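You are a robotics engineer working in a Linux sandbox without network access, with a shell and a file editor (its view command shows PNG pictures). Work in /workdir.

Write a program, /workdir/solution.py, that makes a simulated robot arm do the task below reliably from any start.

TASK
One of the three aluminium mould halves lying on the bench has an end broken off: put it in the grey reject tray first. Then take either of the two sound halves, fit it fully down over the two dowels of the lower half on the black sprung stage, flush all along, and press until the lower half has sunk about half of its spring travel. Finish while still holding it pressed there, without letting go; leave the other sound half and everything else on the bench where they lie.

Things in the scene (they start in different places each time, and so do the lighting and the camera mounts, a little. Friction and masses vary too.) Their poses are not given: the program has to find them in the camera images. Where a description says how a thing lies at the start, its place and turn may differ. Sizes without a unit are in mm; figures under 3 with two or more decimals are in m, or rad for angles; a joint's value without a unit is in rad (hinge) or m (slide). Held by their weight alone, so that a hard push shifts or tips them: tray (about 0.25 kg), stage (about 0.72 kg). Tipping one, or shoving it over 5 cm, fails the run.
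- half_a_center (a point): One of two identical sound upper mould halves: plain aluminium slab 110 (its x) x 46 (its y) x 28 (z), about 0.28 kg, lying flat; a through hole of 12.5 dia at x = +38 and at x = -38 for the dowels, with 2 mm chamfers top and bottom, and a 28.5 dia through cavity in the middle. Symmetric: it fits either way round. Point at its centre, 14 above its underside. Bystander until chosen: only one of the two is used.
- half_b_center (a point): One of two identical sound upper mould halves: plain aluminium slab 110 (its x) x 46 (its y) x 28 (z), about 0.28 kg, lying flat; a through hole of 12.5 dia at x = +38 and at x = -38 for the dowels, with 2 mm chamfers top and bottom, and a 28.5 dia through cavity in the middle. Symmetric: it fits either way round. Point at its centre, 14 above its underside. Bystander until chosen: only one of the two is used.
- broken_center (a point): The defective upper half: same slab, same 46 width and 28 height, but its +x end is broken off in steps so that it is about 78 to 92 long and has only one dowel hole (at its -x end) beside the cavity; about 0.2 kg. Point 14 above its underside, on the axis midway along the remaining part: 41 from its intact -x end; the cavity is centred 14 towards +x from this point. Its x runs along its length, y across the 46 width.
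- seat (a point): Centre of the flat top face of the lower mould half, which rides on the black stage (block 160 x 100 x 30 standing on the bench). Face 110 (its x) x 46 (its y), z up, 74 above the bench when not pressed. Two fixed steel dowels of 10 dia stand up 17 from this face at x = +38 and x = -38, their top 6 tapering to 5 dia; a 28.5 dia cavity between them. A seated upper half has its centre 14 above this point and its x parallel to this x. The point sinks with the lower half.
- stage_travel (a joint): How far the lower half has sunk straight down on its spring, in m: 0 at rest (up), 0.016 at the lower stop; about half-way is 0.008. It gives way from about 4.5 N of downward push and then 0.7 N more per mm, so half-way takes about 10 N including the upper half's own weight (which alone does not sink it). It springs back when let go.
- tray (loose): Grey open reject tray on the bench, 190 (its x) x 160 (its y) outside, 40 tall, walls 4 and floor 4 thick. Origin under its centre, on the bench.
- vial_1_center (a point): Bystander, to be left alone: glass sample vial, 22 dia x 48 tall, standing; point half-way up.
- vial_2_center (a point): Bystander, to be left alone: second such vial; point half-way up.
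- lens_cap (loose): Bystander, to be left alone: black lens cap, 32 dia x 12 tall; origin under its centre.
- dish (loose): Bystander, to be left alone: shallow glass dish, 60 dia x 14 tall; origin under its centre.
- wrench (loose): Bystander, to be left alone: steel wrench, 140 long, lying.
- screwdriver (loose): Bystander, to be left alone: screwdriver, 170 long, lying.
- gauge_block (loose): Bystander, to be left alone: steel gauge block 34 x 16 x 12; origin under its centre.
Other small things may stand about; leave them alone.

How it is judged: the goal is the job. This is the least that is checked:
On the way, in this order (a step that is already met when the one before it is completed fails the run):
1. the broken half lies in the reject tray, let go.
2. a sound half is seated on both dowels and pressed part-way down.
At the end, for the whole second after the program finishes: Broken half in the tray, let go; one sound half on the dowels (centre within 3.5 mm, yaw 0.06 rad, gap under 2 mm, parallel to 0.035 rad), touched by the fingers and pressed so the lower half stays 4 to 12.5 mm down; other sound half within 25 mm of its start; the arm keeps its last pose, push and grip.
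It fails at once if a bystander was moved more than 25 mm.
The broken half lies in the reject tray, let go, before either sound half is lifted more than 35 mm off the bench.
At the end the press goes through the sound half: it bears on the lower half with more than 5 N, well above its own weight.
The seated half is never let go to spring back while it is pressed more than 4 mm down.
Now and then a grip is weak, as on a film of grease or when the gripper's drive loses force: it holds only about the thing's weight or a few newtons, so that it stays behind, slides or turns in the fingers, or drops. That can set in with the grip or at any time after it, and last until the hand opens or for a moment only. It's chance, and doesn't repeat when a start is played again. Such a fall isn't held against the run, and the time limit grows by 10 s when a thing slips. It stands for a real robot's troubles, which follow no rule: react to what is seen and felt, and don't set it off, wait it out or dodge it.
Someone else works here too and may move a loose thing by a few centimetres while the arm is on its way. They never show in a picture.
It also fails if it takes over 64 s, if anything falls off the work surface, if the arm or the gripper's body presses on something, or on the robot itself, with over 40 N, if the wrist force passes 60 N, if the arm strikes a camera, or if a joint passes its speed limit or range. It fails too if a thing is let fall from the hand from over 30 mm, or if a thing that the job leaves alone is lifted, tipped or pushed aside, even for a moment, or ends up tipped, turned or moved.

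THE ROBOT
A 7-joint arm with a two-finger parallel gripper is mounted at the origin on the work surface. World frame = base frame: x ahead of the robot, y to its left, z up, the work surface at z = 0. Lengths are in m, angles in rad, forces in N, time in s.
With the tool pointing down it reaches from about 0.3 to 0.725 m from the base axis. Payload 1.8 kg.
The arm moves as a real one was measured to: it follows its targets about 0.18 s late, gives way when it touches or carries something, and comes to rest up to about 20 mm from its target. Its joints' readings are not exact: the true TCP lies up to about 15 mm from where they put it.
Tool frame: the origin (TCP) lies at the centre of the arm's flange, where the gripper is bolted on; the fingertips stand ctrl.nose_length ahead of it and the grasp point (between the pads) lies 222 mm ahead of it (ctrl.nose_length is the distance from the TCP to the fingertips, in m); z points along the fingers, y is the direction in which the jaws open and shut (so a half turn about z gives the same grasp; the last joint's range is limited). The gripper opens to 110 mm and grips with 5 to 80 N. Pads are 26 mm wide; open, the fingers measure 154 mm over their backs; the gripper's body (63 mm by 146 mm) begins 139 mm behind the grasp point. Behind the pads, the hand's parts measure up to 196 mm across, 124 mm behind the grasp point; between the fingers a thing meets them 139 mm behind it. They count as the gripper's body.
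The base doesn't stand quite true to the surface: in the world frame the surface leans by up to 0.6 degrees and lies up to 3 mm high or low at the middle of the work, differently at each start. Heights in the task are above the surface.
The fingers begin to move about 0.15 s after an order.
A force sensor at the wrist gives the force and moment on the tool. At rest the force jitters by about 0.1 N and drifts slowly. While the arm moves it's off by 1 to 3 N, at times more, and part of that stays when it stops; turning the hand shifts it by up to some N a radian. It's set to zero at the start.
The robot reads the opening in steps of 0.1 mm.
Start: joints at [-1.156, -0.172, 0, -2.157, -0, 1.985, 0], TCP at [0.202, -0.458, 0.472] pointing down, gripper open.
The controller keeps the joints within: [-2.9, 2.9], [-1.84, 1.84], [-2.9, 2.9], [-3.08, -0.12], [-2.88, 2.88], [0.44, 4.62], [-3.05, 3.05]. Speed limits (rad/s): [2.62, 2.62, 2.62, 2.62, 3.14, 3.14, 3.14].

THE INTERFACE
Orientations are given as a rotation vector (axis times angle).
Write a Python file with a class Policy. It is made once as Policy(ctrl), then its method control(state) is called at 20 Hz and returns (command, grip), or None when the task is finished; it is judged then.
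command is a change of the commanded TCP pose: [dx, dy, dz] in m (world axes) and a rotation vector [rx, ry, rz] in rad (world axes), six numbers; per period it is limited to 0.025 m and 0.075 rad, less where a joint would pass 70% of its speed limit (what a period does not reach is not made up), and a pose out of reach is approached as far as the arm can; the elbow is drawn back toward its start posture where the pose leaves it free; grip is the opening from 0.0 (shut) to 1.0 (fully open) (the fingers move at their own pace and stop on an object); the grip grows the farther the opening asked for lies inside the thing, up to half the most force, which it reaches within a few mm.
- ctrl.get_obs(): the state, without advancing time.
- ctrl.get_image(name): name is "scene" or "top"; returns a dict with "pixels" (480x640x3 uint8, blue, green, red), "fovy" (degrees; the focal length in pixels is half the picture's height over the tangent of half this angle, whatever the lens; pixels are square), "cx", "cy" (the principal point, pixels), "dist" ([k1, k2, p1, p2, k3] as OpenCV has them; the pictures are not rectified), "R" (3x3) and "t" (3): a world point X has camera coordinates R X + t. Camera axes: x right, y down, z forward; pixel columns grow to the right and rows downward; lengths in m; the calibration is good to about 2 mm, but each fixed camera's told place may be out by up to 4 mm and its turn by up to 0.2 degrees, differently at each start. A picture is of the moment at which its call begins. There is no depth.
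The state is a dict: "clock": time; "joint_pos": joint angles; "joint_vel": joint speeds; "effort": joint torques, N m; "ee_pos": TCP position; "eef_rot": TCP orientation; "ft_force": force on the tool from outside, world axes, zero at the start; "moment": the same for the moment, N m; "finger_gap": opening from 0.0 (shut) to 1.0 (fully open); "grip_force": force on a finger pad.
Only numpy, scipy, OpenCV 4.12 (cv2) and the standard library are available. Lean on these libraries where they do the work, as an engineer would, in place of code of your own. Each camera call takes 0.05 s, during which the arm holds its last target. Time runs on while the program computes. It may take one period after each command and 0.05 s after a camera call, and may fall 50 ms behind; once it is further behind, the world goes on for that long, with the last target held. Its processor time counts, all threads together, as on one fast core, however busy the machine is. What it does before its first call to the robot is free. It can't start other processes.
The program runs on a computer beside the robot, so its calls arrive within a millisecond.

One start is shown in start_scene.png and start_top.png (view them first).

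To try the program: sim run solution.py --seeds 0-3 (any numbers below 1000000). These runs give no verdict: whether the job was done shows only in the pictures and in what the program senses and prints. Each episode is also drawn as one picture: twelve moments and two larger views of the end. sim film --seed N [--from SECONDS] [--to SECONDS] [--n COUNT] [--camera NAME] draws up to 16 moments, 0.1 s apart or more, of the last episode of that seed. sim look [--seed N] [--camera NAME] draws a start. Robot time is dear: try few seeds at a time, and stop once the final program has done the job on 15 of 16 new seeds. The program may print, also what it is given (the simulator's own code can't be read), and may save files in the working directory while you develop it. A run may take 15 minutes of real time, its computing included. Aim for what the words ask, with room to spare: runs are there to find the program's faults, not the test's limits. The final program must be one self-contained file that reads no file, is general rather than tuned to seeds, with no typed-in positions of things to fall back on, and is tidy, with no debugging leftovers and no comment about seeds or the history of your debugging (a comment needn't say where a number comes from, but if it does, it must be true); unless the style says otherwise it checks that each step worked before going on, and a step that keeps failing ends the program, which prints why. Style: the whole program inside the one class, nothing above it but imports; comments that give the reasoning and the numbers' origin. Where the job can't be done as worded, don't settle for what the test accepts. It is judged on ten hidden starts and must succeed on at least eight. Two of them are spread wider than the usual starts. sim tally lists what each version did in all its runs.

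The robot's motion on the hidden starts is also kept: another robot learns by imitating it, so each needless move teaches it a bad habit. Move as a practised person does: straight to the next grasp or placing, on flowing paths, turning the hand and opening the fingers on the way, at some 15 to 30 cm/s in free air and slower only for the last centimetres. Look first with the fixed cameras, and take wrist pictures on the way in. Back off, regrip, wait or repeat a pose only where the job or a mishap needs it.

```bash
cd /workdir; ls -la; sim --help; nproc; python3 -c "import cv2,scipy,numpy;print(cv2.__version__,scipy.__version__,numpy.__version__)"
```

View /workdir/start_scene.png

View /workdir/start_top.png

```text
total 860
drwxr-xr-x  3 agent agent   4096 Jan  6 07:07 .
drwxr-xr-x 23 root  root    4096 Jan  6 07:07 ..
drwxr-xr-x  2 agent agent   4096 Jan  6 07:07 pics
-rw-r--r--  1 agent agent 450843 Jan  1  1970 start_scene.png
-rw-r--r--  1 agent agent 410092 Jan  1  1970 start_top.png
usage: sim [-h] {run,look,film,tally} ...

positional arguments:
  {run,look,film,tally}

options:
  -h, --help            show this help message and exit
4
4.12.0 1.16.1 2.3.5
```

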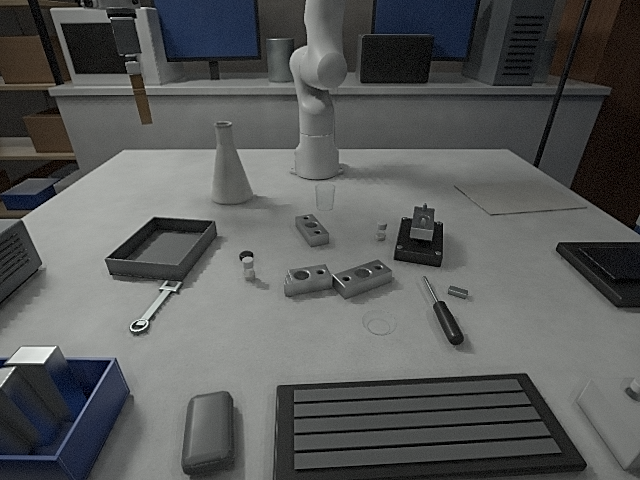

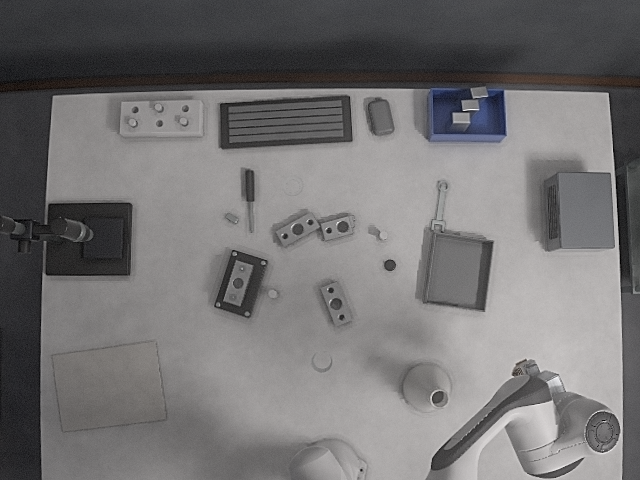

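```bash
cd /workdir; for c in run look film tally; do sim $c --help; done; ls pics; sim look --seed 1; sim tally
```

```text
usage: sim run [-h] [--seeds SEEDS] [--film] program

positional arguments:
  program

options:
  -h, --help     show this help message and exit
  --seeds SEEDS
  --film
usage: sim look [-h] [--seed SEED] [--camera CAMERA]

options:
  -h, --help       show this help message and exit
  --seed SEED
  --camera CAMERA
usage: sim film [-h] [--seed SEED] [--from START] [--to STOP] [--n N]
                [--camera CAMERA]

options:
  -h, --help       show this help message and exit
  --seed SEED
  --from START
  --to STOP
  --n N
  --camera CAMERA
usage: sim tally [-h] [program]

positional arguments:
  program

options:
  -h, --help  show this help message and exit
picture: /workdir/pics/look_1.png
no runs yet
```

```bash
cd /workdir; mkdir -p data; cat > cap.py <<'E'
import numpy as np, pickle, os, time
class Policy:
    def __init__(s, ctrl):
        s.c=ctrl
        print([a for a in dir(ctrl) if not a.startswith('_')], ctrl.nose_length)
    def control(s, st):
        d={'st':st,'top':[s.c.get_image('top') for i in range(4)],'scene':[s.c.get_image('scene') for i in range(4)]}
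        n=len(os.listdir('/workdir/data'))
        pickle.dump(d,open('/workdir/data/c%02d.pkl'%n,'wb'))
        print(n,st)
        for k in('top','scene'): print({a:b for a,b in d[k][0].items() if a!='pixels'})
        return None
E
sim run cap.py --seeds 0-1; ls data pics
```

View /workdir/pics/look_1.png

```text
seed 0: ran (1.7 s)
  peaks (forces smoothed over 0.04 s; joint_speed as a share of its limit): {'wrist_N': 0.05, 'joint_speed': 0.0}
  printed:
    ['IKError', 'get_image', 'get_obs', 'nose_length'] 0.2413
    1 {'clock': 0.0, 'joint_pos': array([-1.15602672e+00, -1.72926200e-01,  5.11398413e-05, -2.16121592e+00,
           -1.06800433e-08,  1.98507194e+00,  5.02152415e-05]), 'joint_vel': array([-0.00054688, -0.0006603 , -0.00062805, -0.00031007,  0.00038379,
            0.00089182,  0.00027955]), 'effort': array([-8.21011634e-02, -2.71774606e+01, -2.65443251e-01,  2.56825350e+01,
            7.50834082e-01,  2.82180881e+00,  1.72540348e-02]), 'ee_pos': array([ 0.2011191 , -0.45669789,  0.4709131 ]), 'eef_rot': array([-2.62977162,  1.71548584,  0.0042387 ]), 'ft_force': array([0., 0., 0.]), 'moment': array([-0.00321296, -0.00207826, -0.0048328 ]), 'grip_force': 0.0, 'finger_gap': 0.9995294117647058}
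    {'fovy': 42.053661986596055, 'cx': 333.755374902724, 'cy': 241.48466158451183, 'dist': array([-0.16142353,  0.        ,  0.        ,  0.        ,  0.        ]), 'R': array([[-0.00592397, -0.99997277, -0.00440015],
           [-0.99523402,  0.00632409, -0.09731006],
           [ 0.09733523,  0.00380272, -0.99524439]]), 't': array([-0.02394684,  0.57724989,  1.59096881])}
    {'fovy': 67.53735316199491, 'cx': 314.7372537322018, 'cy': 237.67135646156467, 'dist': array([-0.01192224,  0.        ,  0.        ,  0.        ,  0.        ]), 'R': array([[-0.02114682,  0.9997164 ,  0.01095147],
           [ 0.55407991,  0.02083678, -0.83220267],
           [-0.83219485, -0.01153045, -0.5543634 ]]), 't': array([ 0.02490646, -0.25498745,  1.25413306])}
seed 1: ran (1.7 s)
  peaks (forces smoothed over 0.04 s; joint_speed as a share of its limit): {'wrist_N': 0.05, 'joint_speed': 0.0}
  printed:
    ['IKError', 'get_image', 'get_obs', 'nose_length'] 0.2413
    0 {'clock': 0.0, 'joint_pos': array([-1.15599440e+00, -1.72896832e-01,  5.98200976e-06, -2.16124876e+00,
            8.95238539e-06,  1.98515859e+00, -1.35588995e-05]), 'joint_vel': array([-5.32052487e-04, -3.90390868e-04,  6.88832743e-04,  2.28030186e-05,
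            1.87553166e-04,  6.06300656e-04,  6.03078622e-04]), 'effort': array([ 1.91303118e-01, -2.72182587e+01,  6.21413246e-02,  2.57002704e+01,
            7.90709505e-01,  2.82462128e+00,  1.66804529e-02]), 'ee_pos': array([ 0.20111597, -0.45670712,  0.47089054]), 'eef_rot': array([-2.62981274,  1.7154227 ,  0.00419277]), 'ft_force': array([0., 0., 0.]), 'moment': array([ 0.00476906, -0.01091138,  0.00322824]), 'grip_force': 0.0, 'finger_gap': 0.9995294117647058}
    {'fovy': 42.053661986596055, 'cx': 333.755374902724, 'cy': 241.48466158451183, 'dist': array([-0.16142353,  0.        ,  0.        ,  0.        ,  0.        ]), 'R': array([[-2.05157403e-02, -9.99789192e-01, -8.22770771e-04],
           [-9.95289123e-01,  2.05013799e-02, -9.47589321e-02],
           [ 9.47558241e-02, -1.12515484e-03, -9.95499909e-01]]), 't': array([-0.0041861 ,  0.57279898,  1.61428922])}
    {'fovy': 67.53735316199491, 'cx': 314.7372537322018, 'cy': 237.67135646156467, 'dist': array([-0.01192224,  0.        ,  0.        ,  0.        ,  0.        ]), 'R': array([[ 0.02831796,  0.99958496,  0.00529145],
           [ 0.51315873, -0.00999444, -0.85823553],
           [-0.85782645,  0.02701883, -0.51322877]]), 't': array([-0.00962583, -0.23406973,  1.24852262])}
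2 run
data:
c00.pkl
c01.pkl

pics:
look_1.png
```

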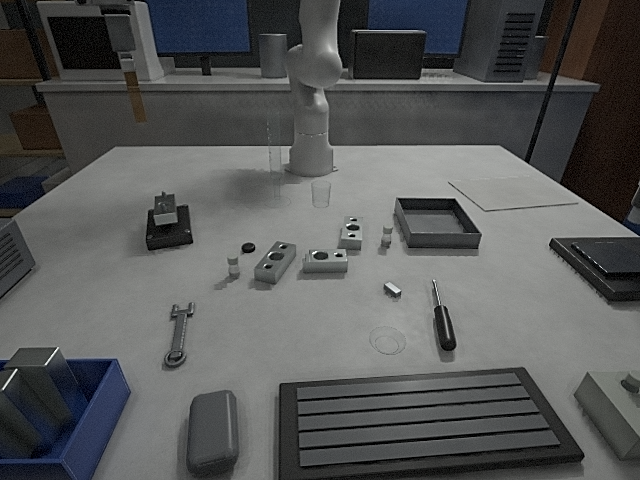

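```bash
cd /workdir; mv data/c01.pkl data/s0.pkl; mv data/c00.pkl data/s1.pkl; cat > cap.py <<'E'
import numpy as np, pickle
class Policy:
    def __init__(s, ctrl):
        s.c=ctrl
    def control(s, st):
        d={'st':st,'top':[s.c.get_image('top') for i in range(3)],'scene':[s.c.get_image('scene') for i in range(3)]}
        n='%08d'%int(abs(d['top'][0]['t'][0]*1e10)%1e8)
        pickle.dump(d,open('/workdir/data/c%s.pkl'%n,'wb'))
        print('FILE',n)
        return None
E
sim run cap.py --seeds 2-15 > cap.log; awk '/^seed/{s=$2; sub(":","",s)} /FILE/{print "mv data/c"$2".pkl data/s"s".pkl"}' cap.log | sh; ls data
cat > mont.py <<'E'
import pickle,cv2,numpy as np
for cam,box in(('top',(150,130,520,420)),('scene',(90,110,550,380))):
  for part in (0,1):
    ims=[]
    for s in range(part*8,part*8+8):
        d=pickle.load(open(f'data/s{s}.pkl','rb'))
        im=d[cam][0]['pixels'][box[1]:box[3],box[0]:box[2]].copy()
        im=cv2.resize(im,None,fx=1.3,fy=1.3,interpolation=cv2.INTER_CUBIC)
        cv2.putText(im,str(s),(5,20),0,.7,(0,0,255),2); ims.append(im)
    cv2.imwrite(f'pics/m_{cam}{part}.png',np.vstack([np.hstack(ims[i:i+4]) for i in (0,4)]) if cam=='top' else np.vstack([np.hstack(ims[i:i+2]) for i in (0,2,4,6)]))
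E
python3 mont.py
```

View /workdir/pics/m_top0.png

View /workdir/pics/m_top1.png

View /workdir/pics/m_scene0.png

```text
s0.pkl
s1.pkl
s10.pkl
s11.pkl
s12.pkl
s13.pkl
s14.pkl
s15.pkl
s2.pkl
s3.pkl
s4.pkl
s5.pkl
s6.pkl
s7.pkl
s8.pkl
s9.pkl
```

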